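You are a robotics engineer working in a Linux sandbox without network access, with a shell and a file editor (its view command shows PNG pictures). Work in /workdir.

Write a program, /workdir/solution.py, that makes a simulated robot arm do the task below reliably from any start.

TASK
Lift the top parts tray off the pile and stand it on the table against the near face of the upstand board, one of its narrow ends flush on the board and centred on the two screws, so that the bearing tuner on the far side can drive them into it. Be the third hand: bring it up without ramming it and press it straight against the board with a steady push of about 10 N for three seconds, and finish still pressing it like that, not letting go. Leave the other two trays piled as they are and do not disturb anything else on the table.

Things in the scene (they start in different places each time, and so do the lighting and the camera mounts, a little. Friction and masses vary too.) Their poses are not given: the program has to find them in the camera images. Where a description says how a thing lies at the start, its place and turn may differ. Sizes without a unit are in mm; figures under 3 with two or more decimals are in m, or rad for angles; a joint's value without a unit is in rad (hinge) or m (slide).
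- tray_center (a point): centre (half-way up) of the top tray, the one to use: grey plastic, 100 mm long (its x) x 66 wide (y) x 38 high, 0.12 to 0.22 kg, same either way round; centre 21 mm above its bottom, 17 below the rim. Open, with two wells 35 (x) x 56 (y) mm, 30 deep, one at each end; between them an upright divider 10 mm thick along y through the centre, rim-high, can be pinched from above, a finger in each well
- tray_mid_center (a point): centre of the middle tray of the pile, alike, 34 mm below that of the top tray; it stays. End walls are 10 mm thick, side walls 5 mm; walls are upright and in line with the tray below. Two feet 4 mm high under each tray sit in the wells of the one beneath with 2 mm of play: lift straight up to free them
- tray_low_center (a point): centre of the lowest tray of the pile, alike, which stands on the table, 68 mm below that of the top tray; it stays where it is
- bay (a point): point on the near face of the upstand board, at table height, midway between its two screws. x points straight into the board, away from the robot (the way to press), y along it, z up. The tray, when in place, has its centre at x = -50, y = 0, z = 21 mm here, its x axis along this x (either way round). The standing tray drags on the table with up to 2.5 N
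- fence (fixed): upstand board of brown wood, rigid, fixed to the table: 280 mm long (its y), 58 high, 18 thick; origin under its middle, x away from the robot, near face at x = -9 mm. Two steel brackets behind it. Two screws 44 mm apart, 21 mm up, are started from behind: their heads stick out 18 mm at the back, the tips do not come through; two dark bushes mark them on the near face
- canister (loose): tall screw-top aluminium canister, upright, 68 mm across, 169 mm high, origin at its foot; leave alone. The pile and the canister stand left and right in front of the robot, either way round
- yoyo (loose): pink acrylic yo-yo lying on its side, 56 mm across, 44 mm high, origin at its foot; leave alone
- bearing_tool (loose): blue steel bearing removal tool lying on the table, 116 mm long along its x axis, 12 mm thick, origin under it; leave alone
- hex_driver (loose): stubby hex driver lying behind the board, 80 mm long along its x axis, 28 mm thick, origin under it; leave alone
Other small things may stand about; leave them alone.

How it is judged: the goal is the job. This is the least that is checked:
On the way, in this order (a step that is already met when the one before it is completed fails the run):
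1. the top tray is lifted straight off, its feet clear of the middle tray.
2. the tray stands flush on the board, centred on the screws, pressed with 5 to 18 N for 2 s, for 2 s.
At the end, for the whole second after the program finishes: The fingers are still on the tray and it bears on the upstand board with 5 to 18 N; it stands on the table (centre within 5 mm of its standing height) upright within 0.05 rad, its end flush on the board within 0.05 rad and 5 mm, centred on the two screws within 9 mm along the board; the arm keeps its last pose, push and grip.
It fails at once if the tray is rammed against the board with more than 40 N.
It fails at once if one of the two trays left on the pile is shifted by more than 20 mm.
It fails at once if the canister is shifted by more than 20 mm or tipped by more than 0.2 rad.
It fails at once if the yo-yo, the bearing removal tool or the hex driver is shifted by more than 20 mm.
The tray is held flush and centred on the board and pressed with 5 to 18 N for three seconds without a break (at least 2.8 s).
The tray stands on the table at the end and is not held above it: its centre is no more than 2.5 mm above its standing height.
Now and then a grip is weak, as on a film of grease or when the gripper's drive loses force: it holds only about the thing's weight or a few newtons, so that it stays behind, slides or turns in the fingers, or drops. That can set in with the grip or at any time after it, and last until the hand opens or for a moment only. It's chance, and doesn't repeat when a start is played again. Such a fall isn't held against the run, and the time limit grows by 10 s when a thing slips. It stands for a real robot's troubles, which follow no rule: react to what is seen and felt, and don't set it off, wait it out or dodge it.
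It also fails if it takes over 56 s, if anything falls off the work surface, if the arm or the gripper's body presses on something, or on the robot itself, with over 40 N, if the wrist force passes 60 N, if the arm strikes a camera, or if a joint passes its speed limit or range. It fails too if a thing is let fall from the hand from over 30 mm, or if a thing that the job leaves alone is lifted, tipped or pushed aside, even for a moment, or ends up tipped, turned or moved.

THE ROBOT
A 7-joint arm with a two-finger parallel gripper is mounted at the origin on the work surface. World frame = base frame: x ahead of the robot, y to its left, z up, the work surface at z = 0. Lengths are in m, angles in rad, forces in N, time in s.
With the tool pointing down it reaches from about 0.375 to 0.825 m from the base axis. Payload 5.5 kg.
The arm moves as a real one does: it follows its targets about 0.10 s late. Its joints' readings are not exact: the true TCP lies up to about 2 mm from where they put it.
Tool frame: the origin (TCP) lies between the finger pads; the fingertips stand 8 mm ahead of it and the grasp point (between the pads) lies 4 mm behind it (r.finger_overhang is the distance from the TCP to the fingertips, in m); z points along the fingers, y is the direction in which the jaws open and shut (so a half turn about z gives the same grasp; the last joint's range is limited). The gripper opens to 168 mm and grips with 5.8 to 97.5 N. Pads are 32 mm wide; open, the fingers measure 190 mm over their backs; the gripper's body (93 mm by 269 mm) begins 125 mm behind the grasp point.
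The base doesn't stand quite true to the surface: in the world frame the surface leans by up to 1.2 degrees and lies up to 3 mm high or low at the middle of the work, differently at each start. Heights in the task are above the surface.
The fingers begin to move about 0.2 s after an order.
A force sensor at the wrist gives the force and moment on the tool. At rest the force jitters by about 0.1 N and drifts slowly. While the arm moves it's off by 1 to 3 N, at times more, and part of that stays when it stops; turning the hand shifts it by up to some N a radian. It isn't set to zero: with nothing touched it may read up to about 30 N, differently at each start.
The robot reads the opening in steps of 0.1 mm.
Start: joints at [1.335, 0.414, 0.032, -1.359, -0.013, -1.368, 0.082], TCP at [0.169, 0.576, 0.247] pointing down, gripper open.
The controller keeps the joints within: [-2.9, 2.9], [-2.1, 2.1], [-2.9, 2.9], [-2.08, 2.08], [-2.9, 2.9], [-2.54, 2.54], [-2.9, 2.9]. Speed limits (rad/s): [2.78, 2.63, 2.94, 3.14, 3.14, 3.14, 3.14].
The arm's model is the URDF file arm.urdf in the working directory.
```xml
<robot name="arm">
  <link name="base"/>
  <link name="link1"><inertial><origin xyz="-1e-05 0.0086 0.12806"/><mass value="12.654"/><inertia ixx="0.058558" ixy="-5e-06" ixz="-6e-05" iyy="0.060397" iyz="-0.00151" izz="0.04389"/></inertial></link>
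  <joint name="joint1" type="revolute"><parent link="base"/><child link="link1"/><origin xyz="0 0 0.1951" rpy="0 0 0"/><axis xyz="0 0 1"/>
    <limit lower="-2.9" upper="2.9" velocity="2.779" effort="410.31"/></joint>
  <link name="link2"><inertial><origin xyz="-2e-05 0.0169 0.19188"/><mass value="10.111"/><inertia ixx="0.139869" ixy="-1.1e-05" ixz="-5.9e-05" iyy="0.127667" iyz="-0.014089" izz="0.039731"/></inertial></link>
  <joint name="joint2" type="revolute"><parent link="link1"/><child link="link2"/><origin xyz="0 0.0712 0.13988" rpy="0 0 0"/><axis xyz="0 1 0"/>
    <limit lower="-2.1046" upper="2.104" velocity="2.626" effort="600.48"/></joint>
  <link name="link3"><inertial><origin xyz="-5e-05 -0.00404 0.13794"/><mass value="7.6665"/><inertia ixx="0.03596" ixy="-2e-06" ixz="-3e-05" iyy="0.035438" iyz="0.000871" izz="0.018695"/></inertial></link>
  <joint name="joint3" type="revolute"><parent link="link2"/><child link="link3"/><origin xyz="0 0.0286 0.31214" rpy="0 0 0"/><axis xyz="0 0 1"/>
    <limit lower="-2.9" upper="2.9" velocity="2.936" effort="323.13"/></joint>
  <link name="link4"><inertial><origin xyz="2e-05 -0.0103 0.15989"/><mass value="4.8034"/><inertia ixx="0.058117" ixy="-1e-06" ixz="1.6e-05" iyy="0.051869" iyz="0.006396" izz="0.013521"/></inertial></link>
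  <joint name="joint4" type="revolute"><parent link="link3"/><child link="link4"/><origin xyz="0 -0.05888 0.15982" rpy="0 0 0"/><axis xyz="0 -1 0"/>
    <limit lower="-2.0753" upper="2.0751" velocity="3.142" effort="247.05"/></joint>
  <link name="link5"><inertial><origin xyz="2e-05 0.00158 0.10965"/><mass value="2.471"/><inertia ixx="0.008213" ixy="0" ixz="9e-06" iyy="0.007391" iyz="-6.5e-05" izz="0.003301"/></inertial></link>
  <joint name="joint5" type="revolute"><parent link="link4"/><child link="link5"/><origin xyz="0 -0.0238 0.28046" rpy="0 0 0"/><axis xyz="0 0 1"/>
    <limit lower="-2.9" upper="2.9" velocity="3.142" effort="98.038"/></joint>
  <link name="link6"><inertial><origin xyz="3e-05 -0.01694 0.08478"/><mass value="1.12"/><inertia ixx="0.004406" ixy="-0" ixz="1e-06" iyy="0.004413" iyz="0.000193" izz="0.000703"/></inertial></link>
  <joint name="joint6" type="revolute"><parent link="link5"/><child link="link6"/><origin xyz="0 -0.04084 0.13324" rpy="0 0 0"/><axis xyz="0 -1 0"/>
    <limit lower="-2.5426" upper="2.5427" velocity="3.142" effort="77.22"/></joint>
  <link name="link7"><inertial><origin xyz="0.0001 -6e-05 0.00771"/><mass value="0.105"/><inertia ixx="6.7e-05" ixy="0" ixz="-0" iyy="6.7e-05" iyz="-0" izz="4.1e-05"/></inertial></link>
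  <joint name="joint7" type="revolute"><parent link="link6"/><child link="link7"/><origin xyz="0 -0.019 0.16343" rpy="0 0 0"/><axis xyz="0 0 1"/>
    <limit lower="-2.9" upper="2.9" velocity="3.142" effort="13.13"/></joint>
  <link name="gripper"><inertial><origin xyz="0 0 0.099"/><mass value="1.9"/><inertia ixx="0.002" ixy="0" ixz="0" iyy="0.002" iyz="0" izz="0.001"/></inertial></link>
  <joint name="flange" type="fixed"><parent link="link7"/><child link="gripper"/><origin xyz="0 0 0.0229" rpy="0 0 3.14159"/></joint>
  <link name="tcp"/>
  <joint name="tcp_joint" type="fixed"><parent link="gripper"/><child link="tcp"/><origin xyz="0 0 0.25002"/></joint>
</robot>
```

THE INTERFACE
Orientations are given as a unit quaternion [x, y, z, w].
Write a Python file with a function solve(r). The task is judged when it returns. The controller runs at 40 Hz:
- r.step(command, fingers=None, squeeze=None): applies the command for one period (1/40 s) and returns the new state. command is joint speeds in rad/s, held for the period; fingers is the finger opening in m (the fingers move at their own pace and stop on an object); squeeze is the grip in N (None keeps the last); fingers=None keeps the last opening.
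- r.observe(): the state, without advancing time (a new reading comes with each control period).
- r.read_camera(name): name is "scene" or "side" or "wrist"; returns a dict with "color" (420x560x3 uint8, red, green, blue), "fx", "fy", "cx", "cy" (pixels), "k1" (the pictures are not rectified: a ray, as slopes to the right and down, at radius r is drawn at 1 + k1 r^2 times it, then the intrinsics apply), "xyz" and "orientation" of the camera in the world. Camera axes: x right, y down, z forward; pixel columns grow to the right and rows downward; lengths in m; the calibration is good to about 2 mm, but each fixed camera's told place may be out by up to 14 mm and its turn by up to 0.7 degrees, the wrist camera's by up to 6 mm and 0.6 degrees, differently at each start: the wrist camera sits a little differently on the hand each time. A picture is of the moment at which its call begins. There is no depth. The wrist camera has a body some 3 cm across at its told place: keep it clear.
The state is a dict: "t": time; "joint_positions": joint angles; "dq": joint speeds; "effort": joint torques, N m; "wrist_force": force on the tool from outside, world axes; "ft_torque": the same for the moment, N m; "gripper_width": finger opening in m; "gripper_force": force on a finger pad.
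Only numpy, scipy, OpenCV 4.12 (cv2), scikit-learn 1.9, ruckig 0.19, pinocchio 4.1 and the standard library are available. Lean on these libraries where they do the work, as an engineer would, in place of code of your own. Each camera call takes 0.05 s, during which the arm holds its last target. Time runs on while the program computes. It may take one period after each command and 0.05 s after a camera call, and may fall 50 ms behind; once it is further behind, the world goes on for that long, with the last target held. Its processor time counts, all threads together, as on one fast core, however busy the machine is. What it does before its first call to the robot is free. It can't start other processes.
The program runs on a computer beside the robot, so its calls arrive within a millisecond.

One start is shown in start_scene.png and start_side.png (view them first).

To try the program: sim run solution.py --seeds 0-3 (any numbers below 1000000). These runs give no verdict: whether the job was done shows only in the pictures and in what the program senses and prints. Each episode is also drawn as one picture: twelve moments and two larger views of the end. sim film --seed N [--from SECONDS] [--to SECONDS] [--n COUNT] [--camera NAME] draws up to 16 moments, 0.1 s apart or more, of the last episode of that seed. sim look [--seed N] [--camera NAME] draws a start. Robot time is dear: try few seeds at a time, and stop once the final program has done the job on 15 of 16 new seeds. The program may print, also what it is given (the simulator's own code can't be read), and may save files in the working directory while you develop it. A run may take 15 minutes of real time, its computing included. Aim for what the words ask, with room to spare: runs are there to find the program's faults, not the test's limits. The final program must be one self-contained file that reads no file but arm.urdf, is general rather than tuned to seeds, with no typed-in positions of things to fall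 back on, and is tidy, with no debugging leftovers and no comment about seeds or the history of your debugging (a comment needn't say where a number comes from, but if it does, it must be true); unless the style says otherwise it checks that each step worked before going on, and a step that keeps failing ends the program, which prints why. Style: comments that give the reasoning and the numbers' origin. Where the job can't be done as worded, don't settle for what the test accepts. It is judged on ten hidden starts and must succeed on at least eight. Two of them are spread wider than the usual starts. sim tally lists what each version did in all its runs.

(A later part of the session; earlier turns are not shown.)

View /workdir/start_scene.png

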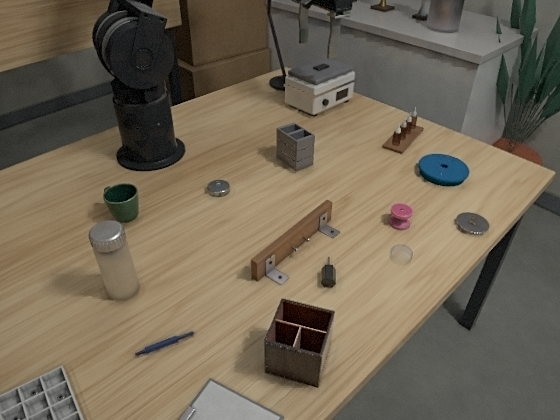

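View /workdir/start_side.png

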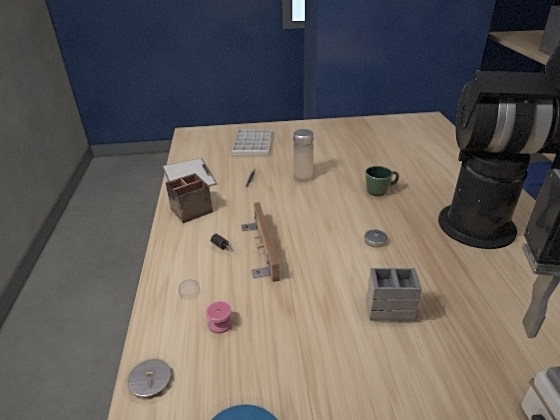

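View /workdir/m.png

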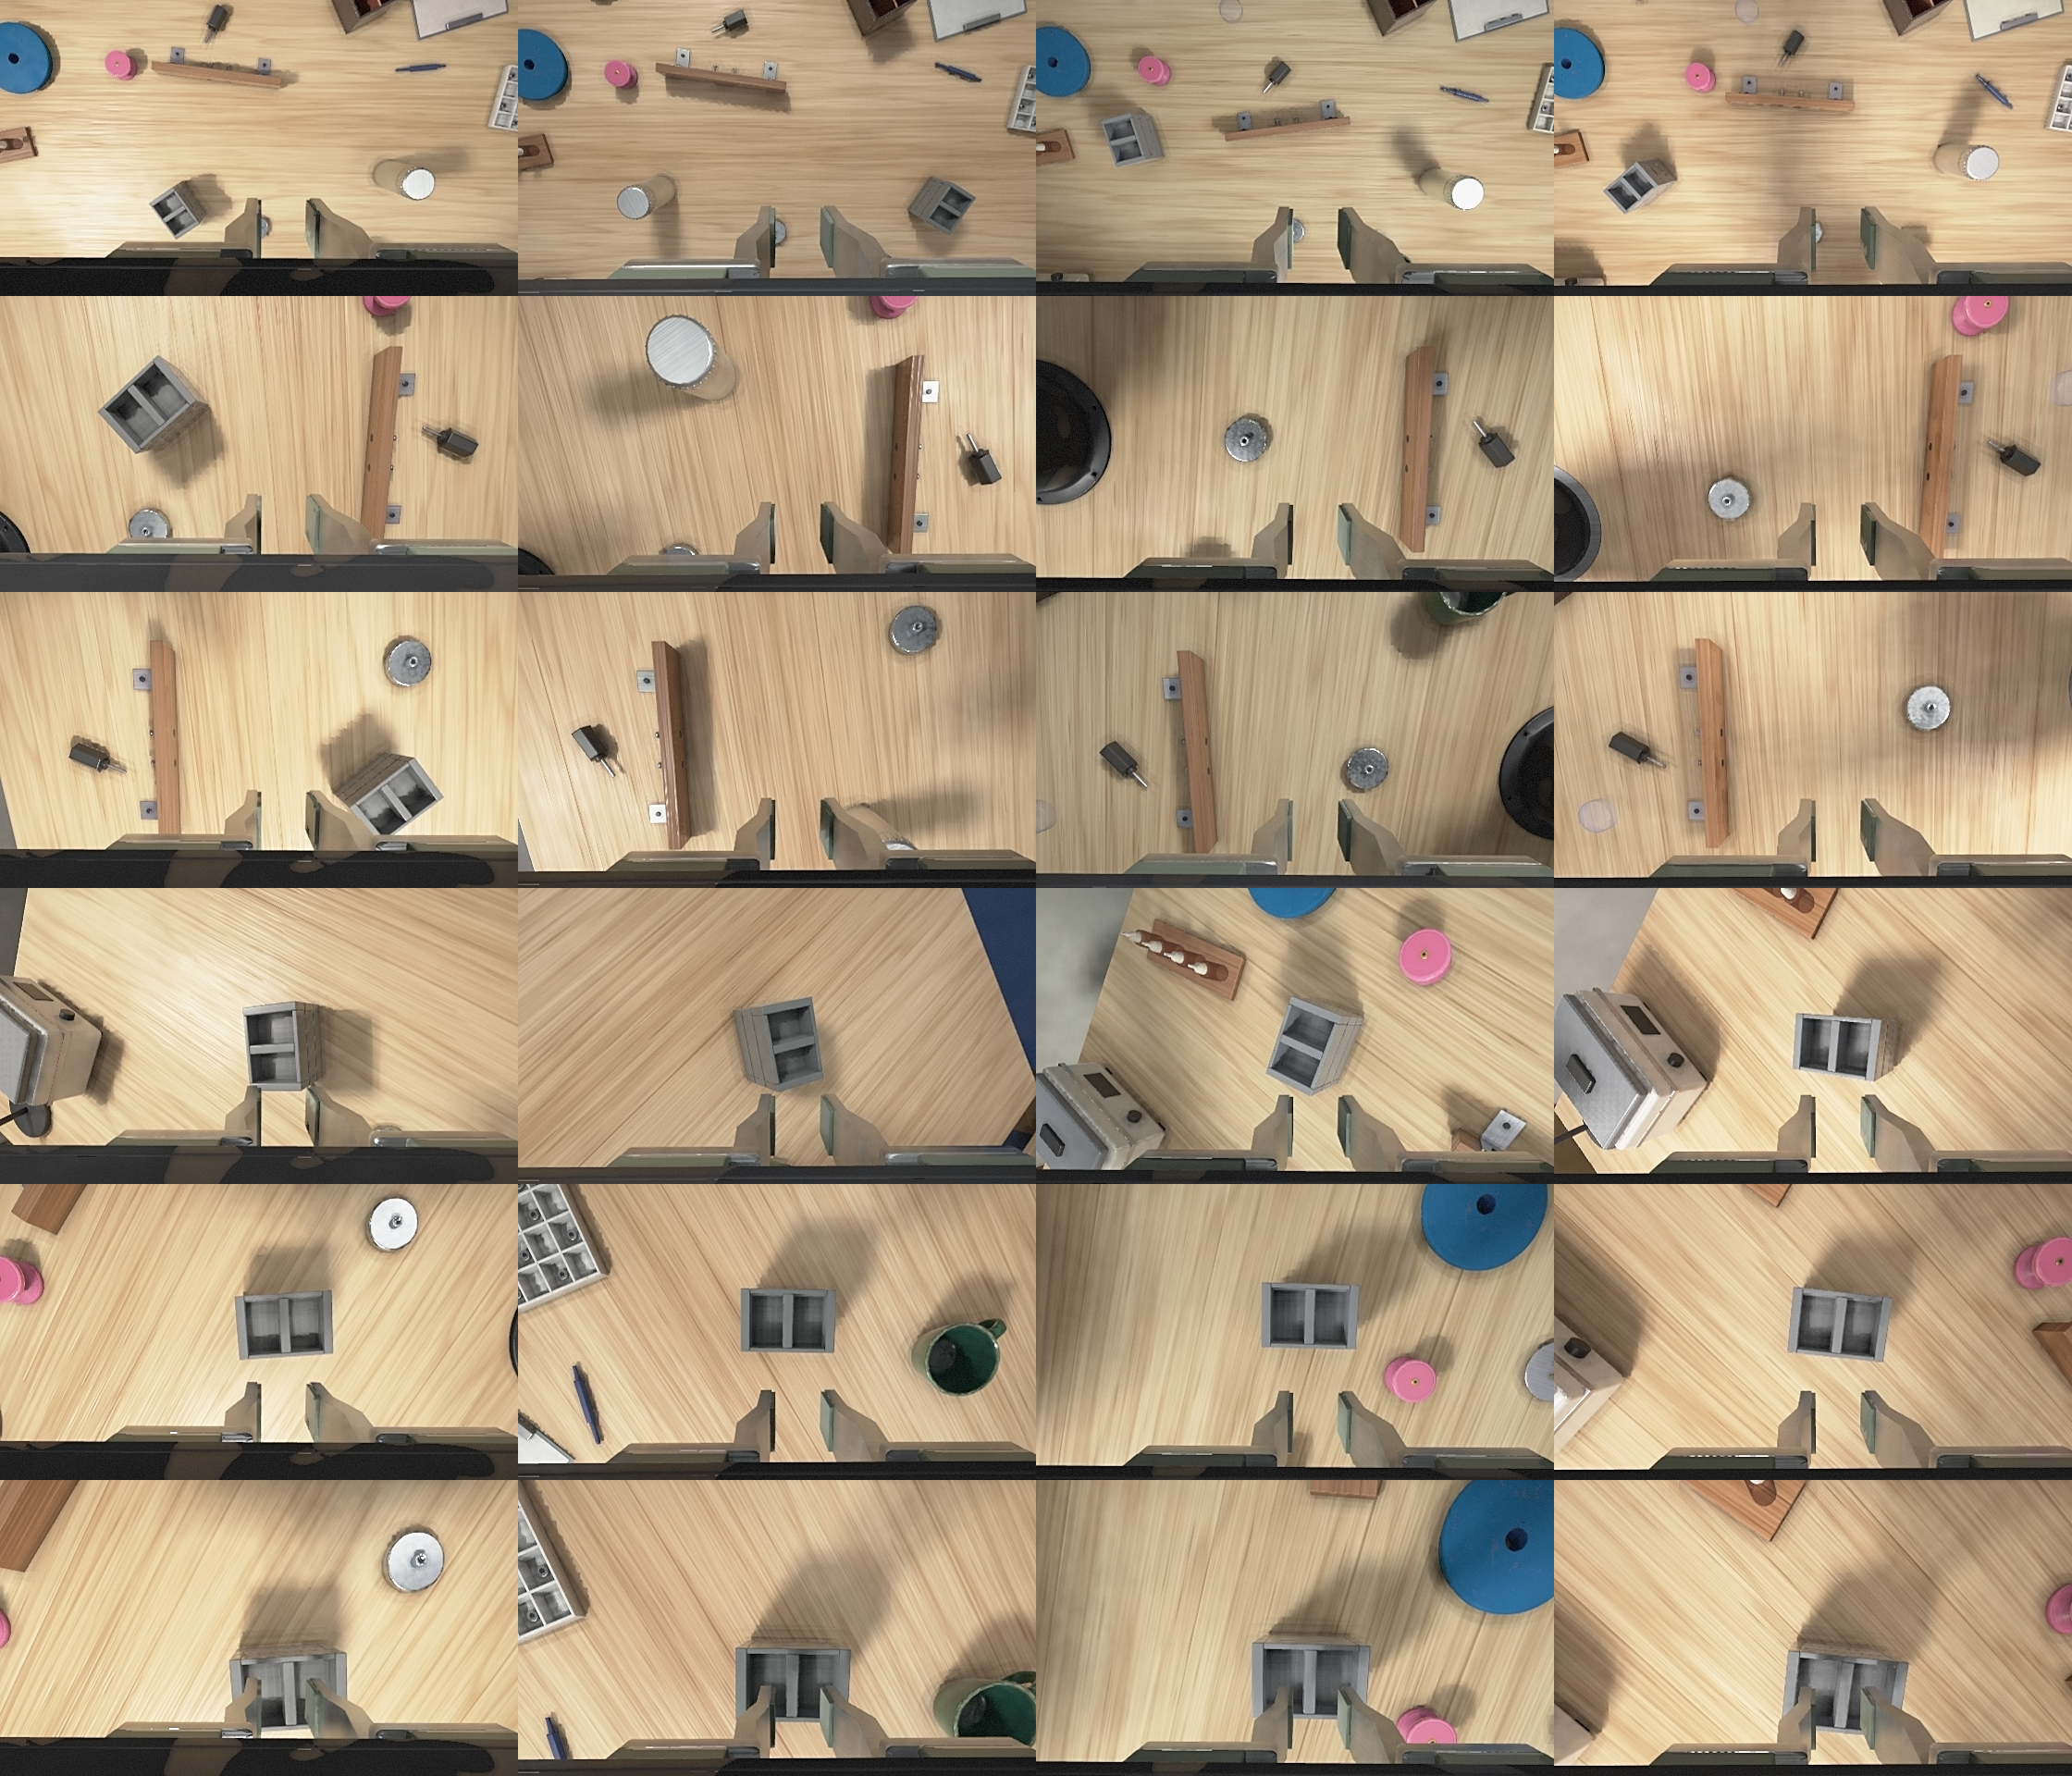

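```bash
cd /workdir; python3 -c "
import cv2,numpy as np,pickle,glob
rows=[]
for f in sorted(glob.glob('data/cl_*')):
    o,p,b=pickle.load(open(f,'rb'))
    w=[c['color'][...,::-1] for c in o if c['name']=='wrist']
    z=lambda a:cv2.resize(a,None,fx=3,fy=3,interpolation=cv2.INTER_CUBIC)
    rows.append(np.vstack([z(w[1][40:210,340:500]),z(w[4][90:210,220:380]),z(w[5][160:290,225:385]),z(w[3][100:230,225:385])]))
cv2.imwrite('m.png',np.hstack(rows))
"
```

View /workdir/m.png

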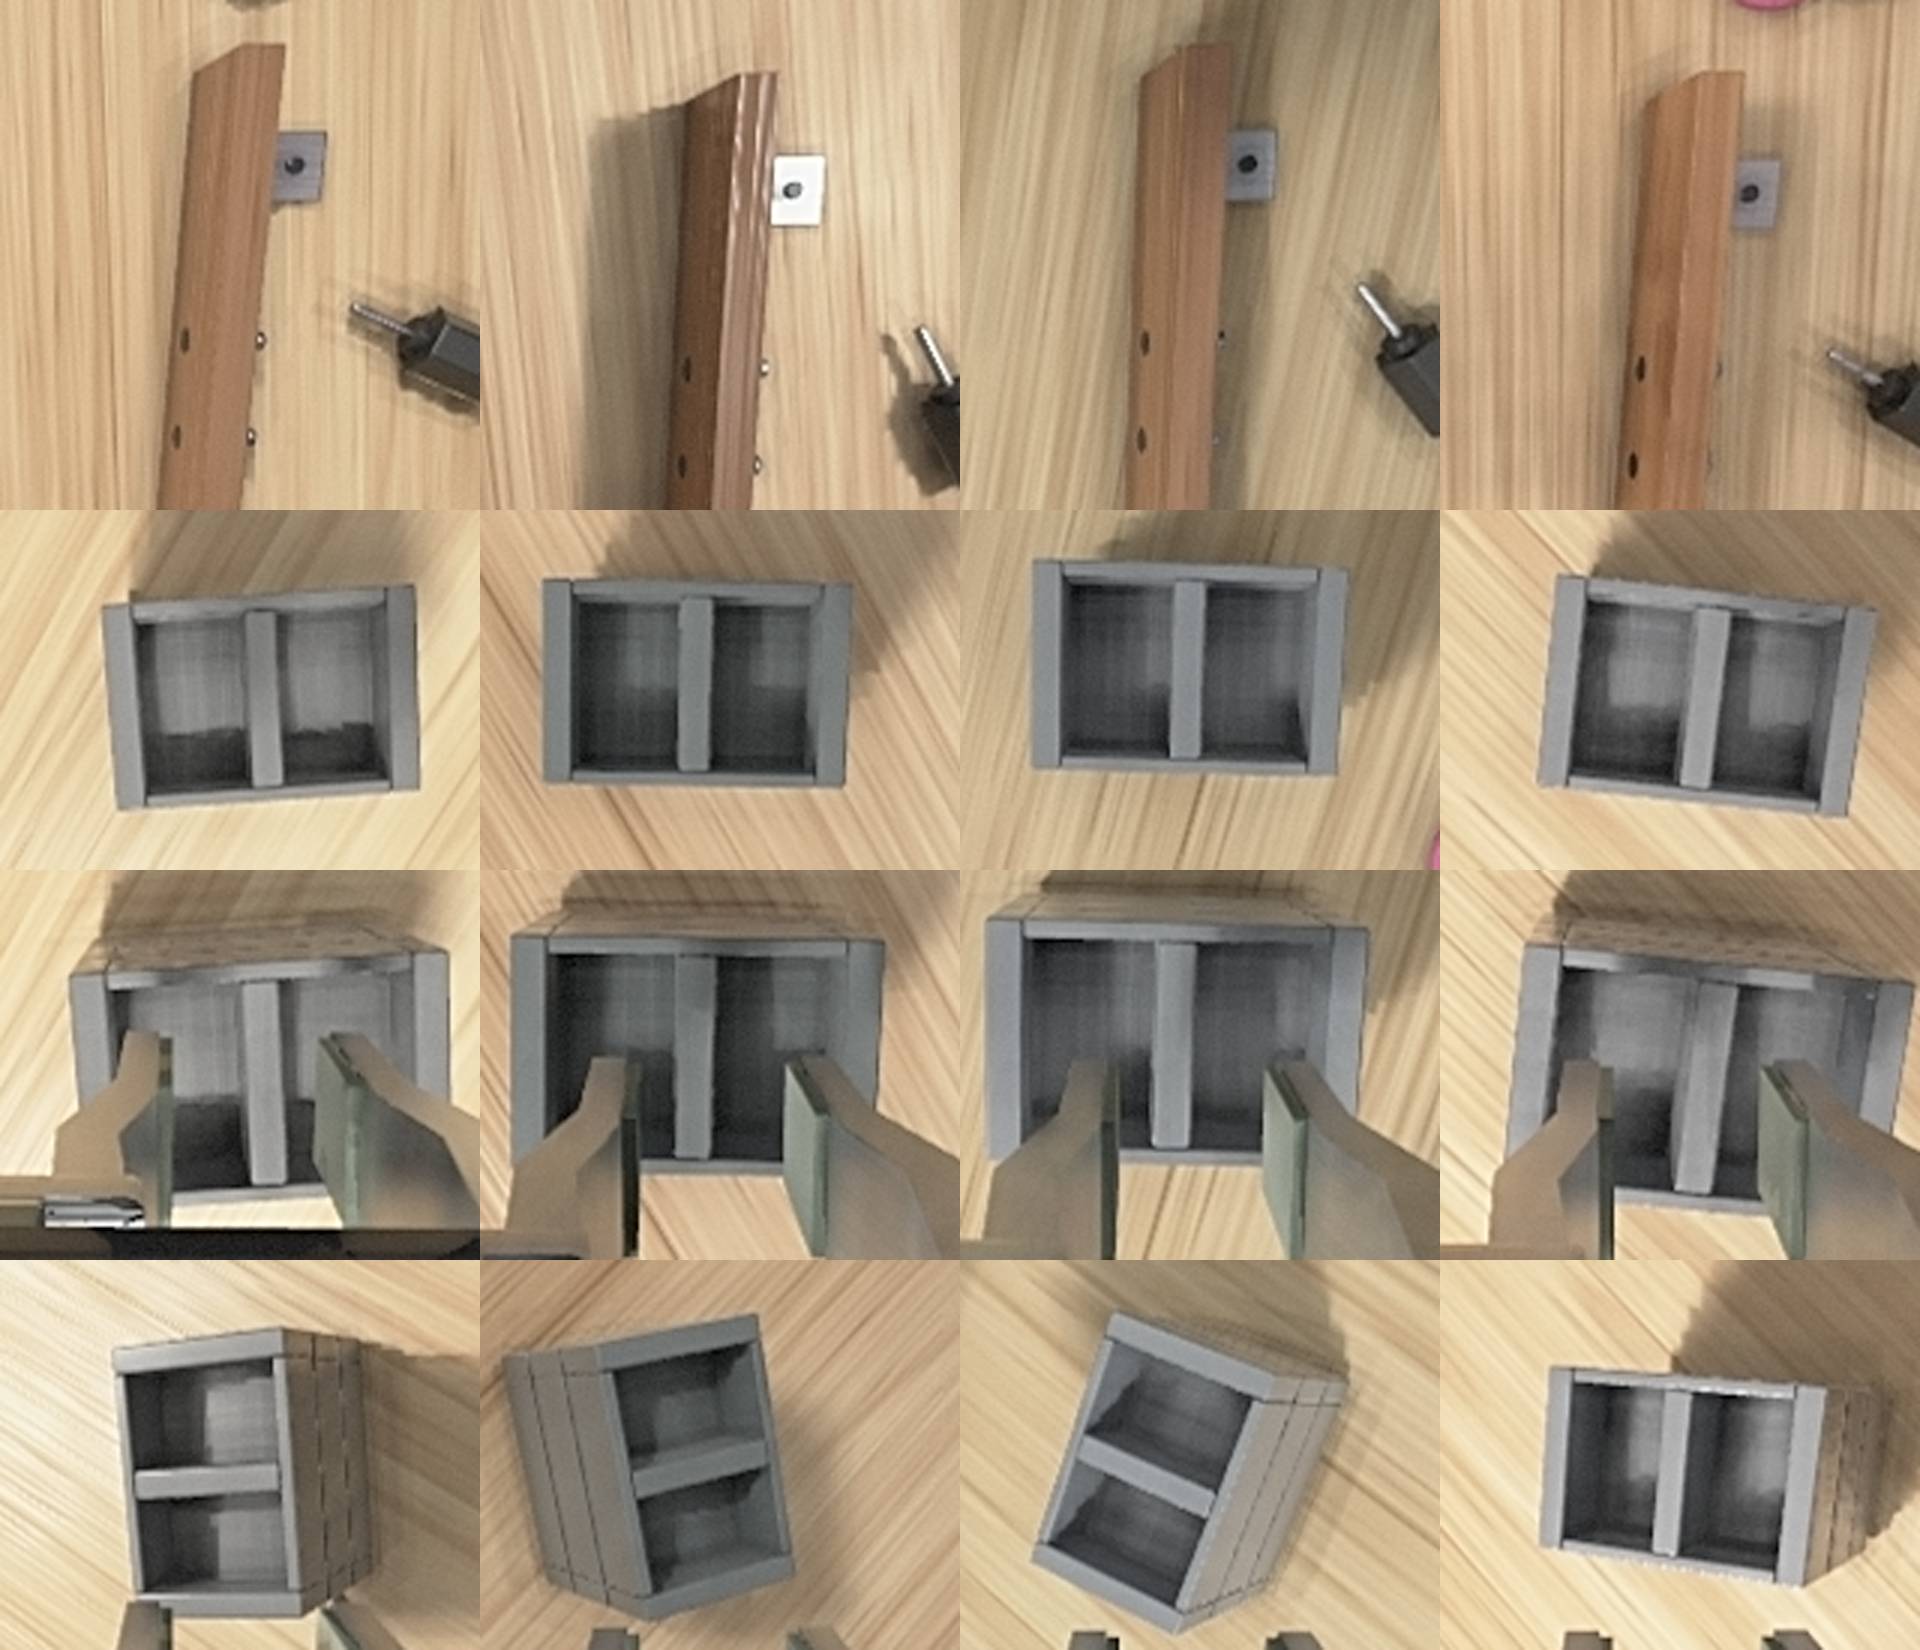

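```bash
cd /workdir; cat > dev/vision.py <<'E'
"""Take the top tray off the pile, stand it against the upstand board and press."""
from collections import namedtuple
from itertools import combinations, product

import cv2
import numpy as np
import pinocchio as pin
import ruckig
from scipy.optimize import least_squares
from scipy.spatial.transform import Rotation

cv2.setNumThreads(1)    # all threads are charged for, so more of them gain nothing

# ---- Sizes, from the task description (m) ----
# A tray's frame is at the middle of its rim, x along its length; the board's is under its middle.
TRAY_HALF = (0.050, 0.033)
TRAY_HEIGHT = 0.038
DIVIDER = 0.010
WELL = (0.035, 0.056)
PILE_STEP = 0.034
PILE_HEIGHT = TRAY_HEIGHT + 2 * PILE_STEP
BOARD_HALF = (0.009, 0.140)
BOARD_HEIGHT = 0.058
SCREW_SPACING, SCREW_HEIGHT = 0.044, 0.021
CANISTER_RADIUS, CANISTER_HEIGHT = 0.034, 0.169
REACH = (0.375, 0.825)


class Failure(Exception):
    """The job cannot go on."""


class Retry(Exception):
    """The tray is not where it should be: let go, look again and take it anew."""


# ---------------------------------------------------------------- geometry

def place(x=0.0, y=0.0, z=0.0, yaw=0.0):
    return pin.SE3(pin.rpy.rpyToMatrix(0.0, 0.0, float(yaw)), np.array([x, y, z], float))


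def nudge(v):
    """Pose from a shift v[:3] and a rotation vector v[3:]."""
    v = np.asarray(v, float)
    return pin.SE3(pin.exp3(v[3:]), v[:3].copy())


def transform(pose, points):
    return points @ pose.rotation.T + pose.translation


def heading(pose):
    return np.arctan2(pose.rotation[1, 0], pose.rotation[0, 0])


def wrap(angle, period=2 * np.pi):
    return (angle + period / 2) % period - period / 2


DOWN = nudge([0, 0, 0, np.pi, 0, 0])    # turns a z-up frame into a tool frame that points down


# ---------------------------------------------------------------- pictures

def sample(image, pixels):
    """Bilinear look-up at an (n, m, 2) array of pixel positions."""
    return cv2.remap(image, pixels.astype(np.float32), None, cv2.INTER_LINEAR)


class View:
    """One undistorted picture, with the camera's told pose."""

    def __init__(self, shot, opening=None):
        self.K = np.array([[shot["fx"], 0, shot["cx"]], [0, shot["fy"], shot["cy"]], [0, 0, 1]])
        self.told = pin.SE3(Rotation.from_quat(shot["orientation"]).as_matrix(),
                            np.array(shot["xyz"], float))
        self.rgb = cv2.undistort(shot["color"], self.K,
                                 np.array([shot["k1"], 0, 0, 0])).astype(np.float32)
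        self.on_wrist = opening is not None
        self.free = np.zeros(self.rgb.shape[:2], np.float32)
        self.free[3:-3, 3:-3] = 1
        if self.on_wrist:
            # The hand's outline, read off wrist pictures, with 10 px added for the mount's play.
            # The fingertips are 0.24 m from the lens: each moves 730 px per m of opening.
            half = 730 * opening
            outline = [(276 - half, 214), (328 + half, 214), (378 + 1.5 * half, 282), (560, 282),
                       (560, 420), (0, 420), (0, 282), (250 - 1.5 * half, 282)]
            cv2.fillPoly(self.free, [np.array(outline, np.int32)], 0)

    def project(self, camera, points):
        p = transform(camera.inverse(), points) @ self.K.T
        return p[..., :2] / p[..., 2:]

    def rectify(self, image, camera, plane, size, step):
        """The image as it would lie on the xy plane of `plane`, at `step` m per pixel."""
        rel = camera.inverse() * plane
        homography = self.K @ np.c_[rel.rotation[:, :2] * step, rel.translation]
        return cv2.warpPerspective(image, homography, size,
                                   flags=cv2.INTER_LINEAR | cv2.WARP_INVERSE_MAP)

    def table_colour(self):
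        """Median colour over the work area, most of which is bare table."""
        grid = np.stack(np.meshgrid(np.linspace(*REACH, 30), np.linspace(-0.5, 0.5, 60)), -1)
        pixels = self.project(self.told, np.dstack([grid, np.zeros(grid.shape[:2])]))
        return np.median(sample(self.rgb, pixels)[sample(self.free, pixels) > 0.99], axis=0)

    def colour_masks(self):
        """Soft masks (grey, brown). Colour ratios against the table's do not change with the light."""
        log = np.log(cv2.GaussianBlur(self.rgb, (0, 0), 0.8) + 4)
        table = np.log(self.table_colour() + 4)
        red_green, red_blue = log[..., 0] - log[..., 1], log[..., 0] - log[..., 2]
        grey = (np.clip((0.7 - np.abs(red_blue) / (table[0] - table[2])) / 0.3, 0, 1)
                * np.clip((0.2 - np.abs(red_green)) / 0.08, 0, 1))
        brown = (np.clip((red_green - (table[0] - table[1]) - 0.04) / 0.06, 0, 1)
                 * np.clip((red_blue - red_green - 0.03) / 0.05, 0, 1))     # not pink
        return grey.astype(np.float32), brown.astype(np.float32)

    def edge_channels(self):
        """Three channels, each of which rises on leaving a thing across one kind of edge.

        They are scaled so that an ordinary edge is a step of about 1.
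        """
        red, green, blue = cv2.split(self.rgb)
        table = self.table_colour()
        warmth = (red - blue) / (table[0] - table[2])       # 0 on grey, 1 on the table
        darkness = -(red + green + blue) / (0.25 * table.sum())
        unred = (green * table[0] / table[1] - red) / (0.15 * table[0])     # 0 on the table
        return np.dstack([warmth, darkness, unred]).astype(np.float32)


# ---------------------------------------------------------------- coarse search

GRID_ORIGIN, GRID_SIZE, GRID_STEP = (0.15, -0.70), (150, 280), 0.005


def box_kernel(half, yaw):
    """Mean inside a turned rectangle less the mean in a band round it."""
    n = int((np.hypot(*half) + 0.03) / GRID_STEP) + 1
    x, y = np.meshgrid(*[np.arange(-n, n + 1) * GRID_STEP] * 2)
    out = np.maximum(np.abs(x * np.cos(yaw) + y * np.sin(yaw)) - half[0],
                     np.abs(y * np.cos(yaw) - x * np.sin(yaw)) - half[1])
    inside, band = out <= 0, (out > 0.008) & (out < 0.028)
    return (inside / inside.sum() - band / band.sum()).astype(np.float32)


def find_boxes(views, masks, height, half, yaws, count):
    """The best (x, y, yaw, score) for a rectangle at `height` that shows in all the masks.

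    Only at a thing's true height do the three cameras agree on its place.
    """
    kernels = [box_kernel(half, yaw) for yaw in yaws]
    plane = place(*GRID_ORIGIN, height)
    total = np.zeros((len(yaws),) + GRID_SIZE[::-1], np.float32)
    weights = np.zeros(GRID_SIZE[::-1], np.float32)
    for view, mask in zip(views, masks):
        top, seen = (view.rectify(image, view.told, plane, GRID_SIZE, GRID_STEP)
                     for image in (mask * view.free, view.free))
        # The wrist camera looks straight down and is better calibrated: it counts double.
        # The fixed cameras are allowed 15 mm each way for the error in their told pose.
        weight = cv2.blur(seen, (13, 13)) ** 2 * (2 if view.on_wrist else 1)
        slack = np.ones((1, 1) if view.on_wrist else (7, 7), np.uint8)
        for layer, kernel in zip(total, kernels):
            layer += weight * cv2.dilate(cv2.filter2D(top, -1, kernel), slack)
        weights += weight
    score = total.max(axis=0) / np.maximum(weights, 2)
    x, y = np.meshgrid(*[o + GRID_STEP * np.arange(n) for o, n in zip(GRID_ORIGIN, GRID_SIZE)])
    score[np.abs(np.hypot(x, y) - np.mean(REACH)) > np.ptp(REACH) / 2 + 0.03] = -1
    found = []
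    for _ in range(count):
        cell = np.unravel_index(score.argmax(), score.shape)
        found.append((x[cell], y[cell], yaws[total[:, cell[0], cell[1]].argmax()], score[cell]))
        score[np.hypot(x - x[cell], y - y[cell]) < 0.06] = -1
    return found


# ---------------------------------------------------------------- edge fitting

# Points along a thing's edges, in its own frame: the way along the edge, the way out of
# the material, and which of View.edge_channels shows the edge.
Edges = namedtuple("Edges", "points along outward channel")
# Where those points were found: each lies on the image line normal . pixel = offset.
Marks = namedtuple("Marks", "view points normal offset sought")
TRAY_OUTLINE, TRAY_WELL, BOARD_OUTLINE = range(3)


def make_edges(segments):
    rows = []
    for start, end, outward, channel in segments:
        length = np.linalg.norm(end - start)
        along = (end - start) / length
        # Every 5 mm, keeping 4 mm from the corners, where two edges blur together.
        for s in np.linspace(0.004, length - 0.004, int(length / 0.005)):
            rows.append((start + s * along, along, outward, channel))
    return Edges(*map(np.array, zip(*rows)))


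def rectangle(centre, half, sign, channel):
    for axis, side in product((0, 1), (-1, 1)):
        normal, span = side * np.eye(3)[axis], half[1 - axis] * np.eye(3)[1 - axis]
        middle = np.array([centre, 0, 0]) + half[axis] * normal
        yield middle - span, middle + span, sign * normal, channel


WELL_CENTRE, WELL_HALF = (DIVIDER + WELL[0]) / 2, np.divide(WELL, 2)
TRAY_EDGES = make_edges([*rectangle(0, TRAY_HALF, 1, TRAY_OUTLINE),
                         *rectangle(-WELL_CENTRE, WELL_HALF, -1, TRAY_WELL),
                         *rectangle(WELL_CENTRE, WELL_HALF, -1, TRAY_WELL)])


def board_edges(eye):
    """The board's silhouette from `eye`: the edges between a seen and a hidden face."""
    half = np.array([*BOARD_HALF, BOARD_HEIGHT / 2])
    centre = np.array([0, 0, half[2]])
    segments = []
    for (i, j), a, b in product(combinations(range(3), 2), (-1, 1), (-1, 1)):
        faces = a * np.eye(3)[i], b * np.eye(3)[j]
        middle = centre + (faces[0] + faces[1]) * half
        seen = [face @ (eye - middle) > 0 for face in faces]
        if seen[0] != seen[1]:
            span = np.eye(3)[3 - i - j] * half
            segments.append((middle - span, middle + span, faces[0] + faces[1], BOARD_OUTLINE))
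    return make_edges(segments)


class EdgeFinder:
    """Finds a model's edges in one view."""

    def __init__(self, view):
        self.view = view
        self.channels = view.edge_channels()

    def outline(self, camera, pose, edges):
        """The edge points' pixels and outward normals in the picture."""
        pixels, ahead, outside = (
            self.view.project(camera, transform(pose, edges.points + 0.001 * way))
            for way in (0, edges.along, edges.outward))
        normal = (ahead - pixels)[:, ::-1] * [1, -1]
        normal /= np.linalg.norm(normal, axis=1, keepdims=True)
        return pixels, normal * np.sign(np.sum(normal * (outside - pixels), 1, keepdims=True))

    def search(self, camera, poses, edges, radius):
        """Try every pose at every image shift up to `radius` px; return the best (pose, shift)."""
        smooth = cv2.GaussianBlur(self.channels, (0, 0), 1.2)
        slopes = np.stack([cv2.Sobel(smooth, -1, *order, ksize=1) for order in ((1, 0), (0, 1))])
        slopes *= self.view.free[..., None]
        # An ordinary edge gives about 0.6 here; the cap keeps a few harsh ones from outvoting the rest.
        slopes /= np.maximum(1, np.hypot(*slopes) / 0.4)
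        slopes = np.pad(slopes.transpose(3, 0, 1, 2), [(0, 0), (0, 0), (radius,) * 2, (radius,) * 2])
        size = 2 * radius + 1
        best = (-np.inf, None, None)
        for pose in poses:
            pixels, normals = self.outline(camera, pose, edges)
            votes = np.zeros((size, size), np.float32)
            for (u, v), normal, channel in zip(np.rint(pixels).astype(int), normals, edges.channel):
                if 0 <= v < smooth.shape[0] and 0 <= u < smooth.shape[1]:
                    patch = slopes[channel, :, v:v + size, u:u + size]
                    votes += float(normal[0]) * patch[0] + float(normal[1]) * patch[1]
            _, score, _, at = cv2.minMaxLoc(votes)
            if score > best[0]:
                best = (score, pose, np.array(at, float) - radius)
        return best[1:]

    def measure(self, camera, pose, edges, radius, shift=0.0):
        """Each edge point's steepest rise within `radius` px along its normal."""
        pixels, normal = self.outline(camera, pose, edges)
        pixels = pixels + shift
        steps = np.arange(-radius - 1, radius + 1.01, 0.25)
        lines = pixels[:, None] + steps[:, None] * normal[:, None]
        along = normal[:, None, ::-1] * [1, -1]
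        rows = np.arange(len(pixels))
        profile = np.mean([sample(self.channels, lines + k * along)[rows, :, edges.channel]
                           for k in range(-2, 3)], axis=0)
        rise = cv2.GaussianBlur(profile[:, 8:] - profile[:, :-8], (5, 1), 1.0)      # over 2 px
        peak = rise.argmax(axis=1)
        visible = sample(self.view.free, lines).min(axis=1) > 0.99
        good = visible & (rise[rows, peak] > 0.15) & (peak > 0) & (peak < rise.shape[1] - 1)
        offset = np.sum(normal * pixels, axis=1) + steps[4 + peak]
        return Marks(self.view, edges.points[good], normal[good], offset[good], visible.sum())


def misfit(marks, camera, pose):
    """Pixels from the model's edges to the marks."""
    pixels = marks.view.project(camera, transform(pose, marks.points))
    return np.sum(marks.normal * pixels, axis=1) - marks.offset


def support(marks, camera, pose):
    """Share of the model's visible edge points that have a mark within 1 px."""
    return np.sum(np.abs(misfit(marks, camera, pose)) < 1) / max(marks.sought, 30)


def fit(errors, start, spread):
    """Robust least squares on pixel errors, with a prior of zero +- `spread` on each unknown."""
    def residuals(x):
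        # The arctangent caps a wrong mark's pull. Neighbouring marks share their
        # errors, so each counts as good to only 1.5 px against the prior.
        return np.r_[np.arctan(errors(x * spread)) / 1.5, x]
    return least_squares(residuals, start / spread, method="lm", ftol=1e-4).x * spread
E
cat > dev/scene.py <<'E'


def pose_under(finder, camera, pose, shift):
    """`pose` slid in its own xy plane so that its picture moves by `shift` px."""
    origin, *axes = finder.view.project(camera, transform(pose, 0.01 * np.eye(4, 3, -1)[:3]))
    return pose * place(*0.01 * np.linalg.solve((np.array(axes) - origin).T, shift))


class Survey:
    """Joint estimate of the wrist camera's mount, the table's plane, the pile and the board.

    The mount may be 6 mm out, more than the 2 mm of play in the pile. Views with the hand
    turned and tilted different ways tell that error apart from the things' own places.
    """

    # Mount shift and turn, table height and lean: about 0.6 of the task's limits.
    # Then x, y and yaw of the pile and of the board, about the coarse search's result.
    SPREAD = np.array([0.004] * 3 + [0.006] * 3 + [0.002, 0.012, 0.012] + [0.03, 0.03, 0.3] * 2)

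    def __init__(self):
        self.x = np.zeros(len(self.SPREAD))
        self.guess = {}
        self.sightings = []

    def unpack(self, x):
        middle = place(np.mean(REACH))
        table = middle * nudge([0, 0, x[6], x[7], x[8], 0]) * middle.inverse()
        offsets = {"pile": x[9:12], "board": x[12:15]}
        return nudge(x[:6]), table, {name: table * guess * place(*offsets[name][:2], 0, offsets[name][2])
                                     for name, guess in self.guess.items()}

    def camera(self, view):
        return view.told * self.unpack(self.x)[0]

    @property
    def table(self):
        return self.unpack(self.x)[1]

    def pose(self, name):
        return self.unpack(self.x)[2][name]

    def add(self, name, finder):
        """Match a thing in one more view; keep the view only if the match is good."""
        camera, pose = self.camera(finder.view), self.pose(name)
        if name == "pile":      # the turns span the coarse search's step
            edges, turns = TRAY_EDGES, np.radians(np.arange(-18, 19, 3))
        else:
            edges = board_edges(pose.actInv(camera.translation))
            turns = np.radians(np.arange(-5, 6))
        pose, shift = finder.search(camera, [pose * place(yaw=a) for a in turns], edges, 30)
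        pose, quality = refine([(finder, camera)], pose_under(finder, camera, pose, shift), edges)
        if quality < MIN_SUPPORT:
            return False
        self.sightings.append((name, finder.measure(camera, pose, edges, 2), pose))
        return True

    def solve(self):
        def errors(x):
            mount, _, poses = self.unpack(x)
            return np.concatenate([misfit(marks, marks.view.told * mount, poses[name])
                                   for name, marks, _ in self.sightings])

        # Plain least squares first: the start is too far off for the robust loss.
        rough = least_squares(lambda x: np.r_[errors(x * self.SPREAD) / 1.5, x],
                              self.x / self.SPREAD, method="lm", ftol=1e-3).x
        self.x = fit(errors, rough * self.SPREAD, self.SPREAD)
        return np.median(np.abs(errors(self.x)))


MIN_SUPPORT = 0.55


def refine(sights, pose, edges, spread=(0.01, 0.01, 0.01, 0.02, 0.02, 0.1)):
    """Fit one thing's pose to its edges in the (finder, camera) pairs; return (pose, support)."""
    x = np.zeros(6)
    for radius in (4, 2):
        found = [(finder.measure(camera, pose * nudge(x), edges, radius), camera)
                 for finder, camera in sights]
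        x = fit(lambda v: np.concatenate([misfit(*pair, pose * nudge(v)) for pair in found]),
                x, np.array(spread))
    pose = pose * nudge(x)
    return pose, min(support(*pair, pose) for pair in found)


def screw_offset(sights, board):
    """How far along the board the middle of the two dark bushes lies, or None if they do not show."""
    step, span = 0.0005, 0.1
    # A strip of the near face 8 mm high at the screws' height, its x along the board.
    strip = (board * place(-BOARD_HALF[0], -span, SCREW_HEIGHT - 0.004, np.pi / 2)
             * nudge([0, 0, 0, np.pi / 2, 0, 0]))
    size = (int(2 * span / step) + 1, 17)
    light = np.mean([np.log(view.rectify(view.rgb[..., 0], camera, strip, size, step).mean(0) + 4)
                     for view, camera in sights], axis=0)[None]
    dark = (cv2.blur(light, (61, 1)) - cv2.GaussianBlur(light, (0, 0), 5))[0]
    gap = round(SCREW_SPACING / step)
    both = np.minimum(dark[gap:], dark[:-gap])
    best = both.argmax()
    if both[best] < 0.04:
        return None
    near = slice(max(best - 6, 0), best + 7)
    best = near.start + (dark[gap:] + dark[:-gap])[near].argmax()
    return (best + gap / 2) * step - span
E
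cat > dev/t2.py <<'E'
exec(open('dev/vision.py').read()+open('dev/scene.py').read())
import glob,pickle,time
np.set_printoptions(precision=2,suppress=True,linewidth=200)
rows=[]
for f in sorted(glob.glob('data/cl_*')):
    o,p,b=pickle.load(open(f,'rb')); t=time.time()
    vs=[View(c,0.034 if c['name']=='wrist' else None) for c in o]
    g,br=zip(*[v.colour_masks() for v in vs[:3]])
    P=find_boxes(vs[:3],g,PILE_HEIGHT,TRAY_HALF,np.radians(np.arange(0,180,15)),3)
    B=find_boxes(vs[:3],br,0.045,BOARD_HALF,np.radians(np.arange(-60,61,4)),1)
    print(np.array(P+B).ravel(),time.time()-t)
    S=Survey(); S.guess={'pile':place(*P[0][:2],PILE_HEIGHT,P[0][2]),'board':place(*B[0][:2],0,B[0][2])}
    F=[EdgeFinder(v) for v in vs]
    print([S.add(n,F[i]) for n,i in [('board',0),('board',3),('board',4),('pile',0),('pile',5),('pile',6),('pile',7)]],time.time()-t)
    print(S.solve(),S.x*1000,time.time()-t)
    print('screw',screw_offset([(v,S.camera(v)) for v in vs[3:5]],S.pose('board')))
    ims=[]
    for n,m,pose in S.sightings:
        cam=S.camera(m.view); d=S.pose(n).inverse()*pose
        E=TRAY_EDGES if n=='pile' else board_edges(S.pose(n).actInv(cam.translation))
        p2,q=refine([(EdgeFinder(m.view),cam)],S.pose(n),E); d=S.pose(n).inverse()*p2
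        print(n,len(m.points),m.sought,'%.2f %.2f'%(support(m,cam,S.pose(n)),q),d.translation*1000,pin.log3(d.rotation)*1000)
        im=m.view.rgb*(0.6+.4*m.view.free[...,None]); uv=m.view.project(cam,transform(S.pose(n),E.points)); c=uv.mean(0).astype(int)
        im=cv2.resize(im.astype(np.uint8),None,fx=2,fy=2)[...,::-1].copy()
        for u in uv: cv2.circle(im,tuple(np.rint(u*2+.5).astype(int)),1,(0,255,0),-1)
        ims.append(cv2.getRectSubPix(im,(280,440),(float(c[0]*2),float(c[1]*2))))
    rows.append(np.hstack(ims+[ims[0]*0]*(7-len(ims))))
cv2.imwrite('m.png',np.vstack(rows))
E
python3 dev/t2.py
```

View /workdir/m.png

```text
[ 0.38  0.21  0.52  0.77  0.61 -0.47  0.    0.45  0.64 -0.56  0.    0.39  0.68  0.11 -0.14  0.79] 0.28018927574157715
[True, True, True, True, True, True, True] 0.5098578929901123
0.30954305423050954 [-3.65  6.38 -2.47  1.77  2.46 -7.74 -0.86  4.74  5.51 -5.16  3.41 73.29 -5.97  3.02 27.44] 0.5324037075042725
screw 0.0
board 123 140 0.59 0.84 [-1.78 -2.35  8.89] [ 0.61 27.08  2.82]
board 116 122 0.95 0.96 [ 0.73  0.39 -1.69] [ 0.26 -4.17 -2.11]
board 121 140 0.82 0.84 [ 0.05 -0.1  -0.97] [3.63 9.96 0.83]
pile 119 138 0.86 0.86 [-0.11  1.67 -4.19] [-1.77 -1.33 -1.82]
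pile 96 112 0.78 0.83 [-0.02 -0.45  1.03] [-1.87  1.5  -0.53]
pile 138 138 0.93 0.93 [-0.18 -0.07 -0.89] [-2.05 -0.89 -2.09]
pile 49 56 0.84 0.80 [ 0.14  0.19 -1.37] [-0.41 -1.04  1.12]
[ 0.39 -0.35  2.62  0.77  0.61 -0.47  0.    0.43  0.23  0.56  1.05  0.43  0.67  0.14 -0.14  0.62] 0.300382137298584
[True, True, True, True, True, True, True] 0.5014100074768066
0.17219610508283267 [  0.8    1.06  -0.47   7.41  -2.36   1.86   0.42  13.26 -11.95  -4.45   7.1  -17.11   7.58  -0.88   0.24] 0.5210080146789551
screw 0.0
board 117 140 0.78 0.83 [-0.25  0.71 -1.13] [-1.89  5.84  2.37]
board 118 122 0.94 0.94 [ 0.65  0.66 -1.15] [-0.26 -3.11 -1.21]
board 134 140 0.96 0.94 [ 0.3  -0.45 -1.12] [3.08 0.44 1.43]
pile 113 138 0.82 0.82 [ 0.04  0.13 -0.39] [-1.5  -0.1   1.79]
pile 109 127 0.86 0.86 [-0.08 -0.55  0.96] [-3.74 -3.49 -0.41]
pile 121 138 0.88 0.87 [-0.09  0.09  0.01] [-0.25 -3.91 -0.51]
pile 62 64 0.91 0.89 [-0.08 -0.12 -0.52] [ 0.75 -2.8  -0.62]
[ 0.54  0.35  0.52  0.77  0.65 -0.55  2.88  0.42  0.41 -0.33  2.09  0.42  0.56  0.03  0.14  0.79] 0.27179765701293945
[True, True, True, True, True, True, True] 0.4701964855194092
0.2283559833089157 [   0.81   -1.27   -0.6     0.72   -2.67   -6.56   -1.36   -1.18   15.51    3.82   25.12 -279.35    0.24    8.07   -1.73] 0.49365925788879395
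screw -0.0005000000000000004
board 138 140 0.96 0.97 [-0.39  0.23  1.91] [ 2.02 15.21  0.77]
board 124 124 0.98 0.98 [ 0.34 -0.41 -0.42] [-1.95 -4.02  1.2 ]
board 132 133 0.98 0.98 [-0.21  0.45 -0.08] [ 6.52  4.55 -0.12]
pile 118 138 0.86 0.85 [-0.27 -1.15  2.52] [-0.84 -2.78 -0.86]
pile 121 124 0.98 0.97 [ 0.2  -0.14  0.4 ] [-5.97 -4.9  -0.93]
pile 130 138 0.94 0.94 [-0.03 -0.03 -0.15] [ 0.83 -3.53 -2.38]
pile 69 69 1.00 1.00 [-0.16 -0.1  -0.72] [ 0.68 -4.63 -0.24]
[ 0.43  0.41  2.09  0.92  0.65 -0.55  1.57  0.41  0.77 -0.33  1.57  0.37  0.61  0.07 -0.07  0.83] 0.27117180824279785
[True, True, True, True, True, True, True] 0.4621455669403076
0.263938394563624 [ -4.45  -0.97   2.22   1.76   4.96   2.51   1.21   3.44  18.81  -2.2   -3.71 156.48   4.51  -0.89   2.62] 0.48025941848754883
screw 0.0
board 102 140 0.64 0.66 [-1.04 -0.55  3.03] [-0.12 15.    7.81]
board 115 119 0.93 0.94 [ 0.16  0.3  -0.27] [-1.18 -0.99 -1.89]
board 134 140 0.96 0.96 [-0.27 -0.05 -0.08] [ 0.51  9.31 -0.62]
pile 138 138 1.00 1.00 [ 0.42 -0.19 -0.6 ] [0.44 0.36 3.36]
pile 138 138 1.00 1.00 [ 0.24 -0.13 -0.57] [-0.94  1.55  1.23]
pile 125 138 0.90 0.90 [-0.14  0.16 -0.74] [-2.09  3.1  -1.74]
pile 47 54 0.87 0.87 [-0.08  0.17 -0.86] [-0.5  -1.1  -1.04]
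```

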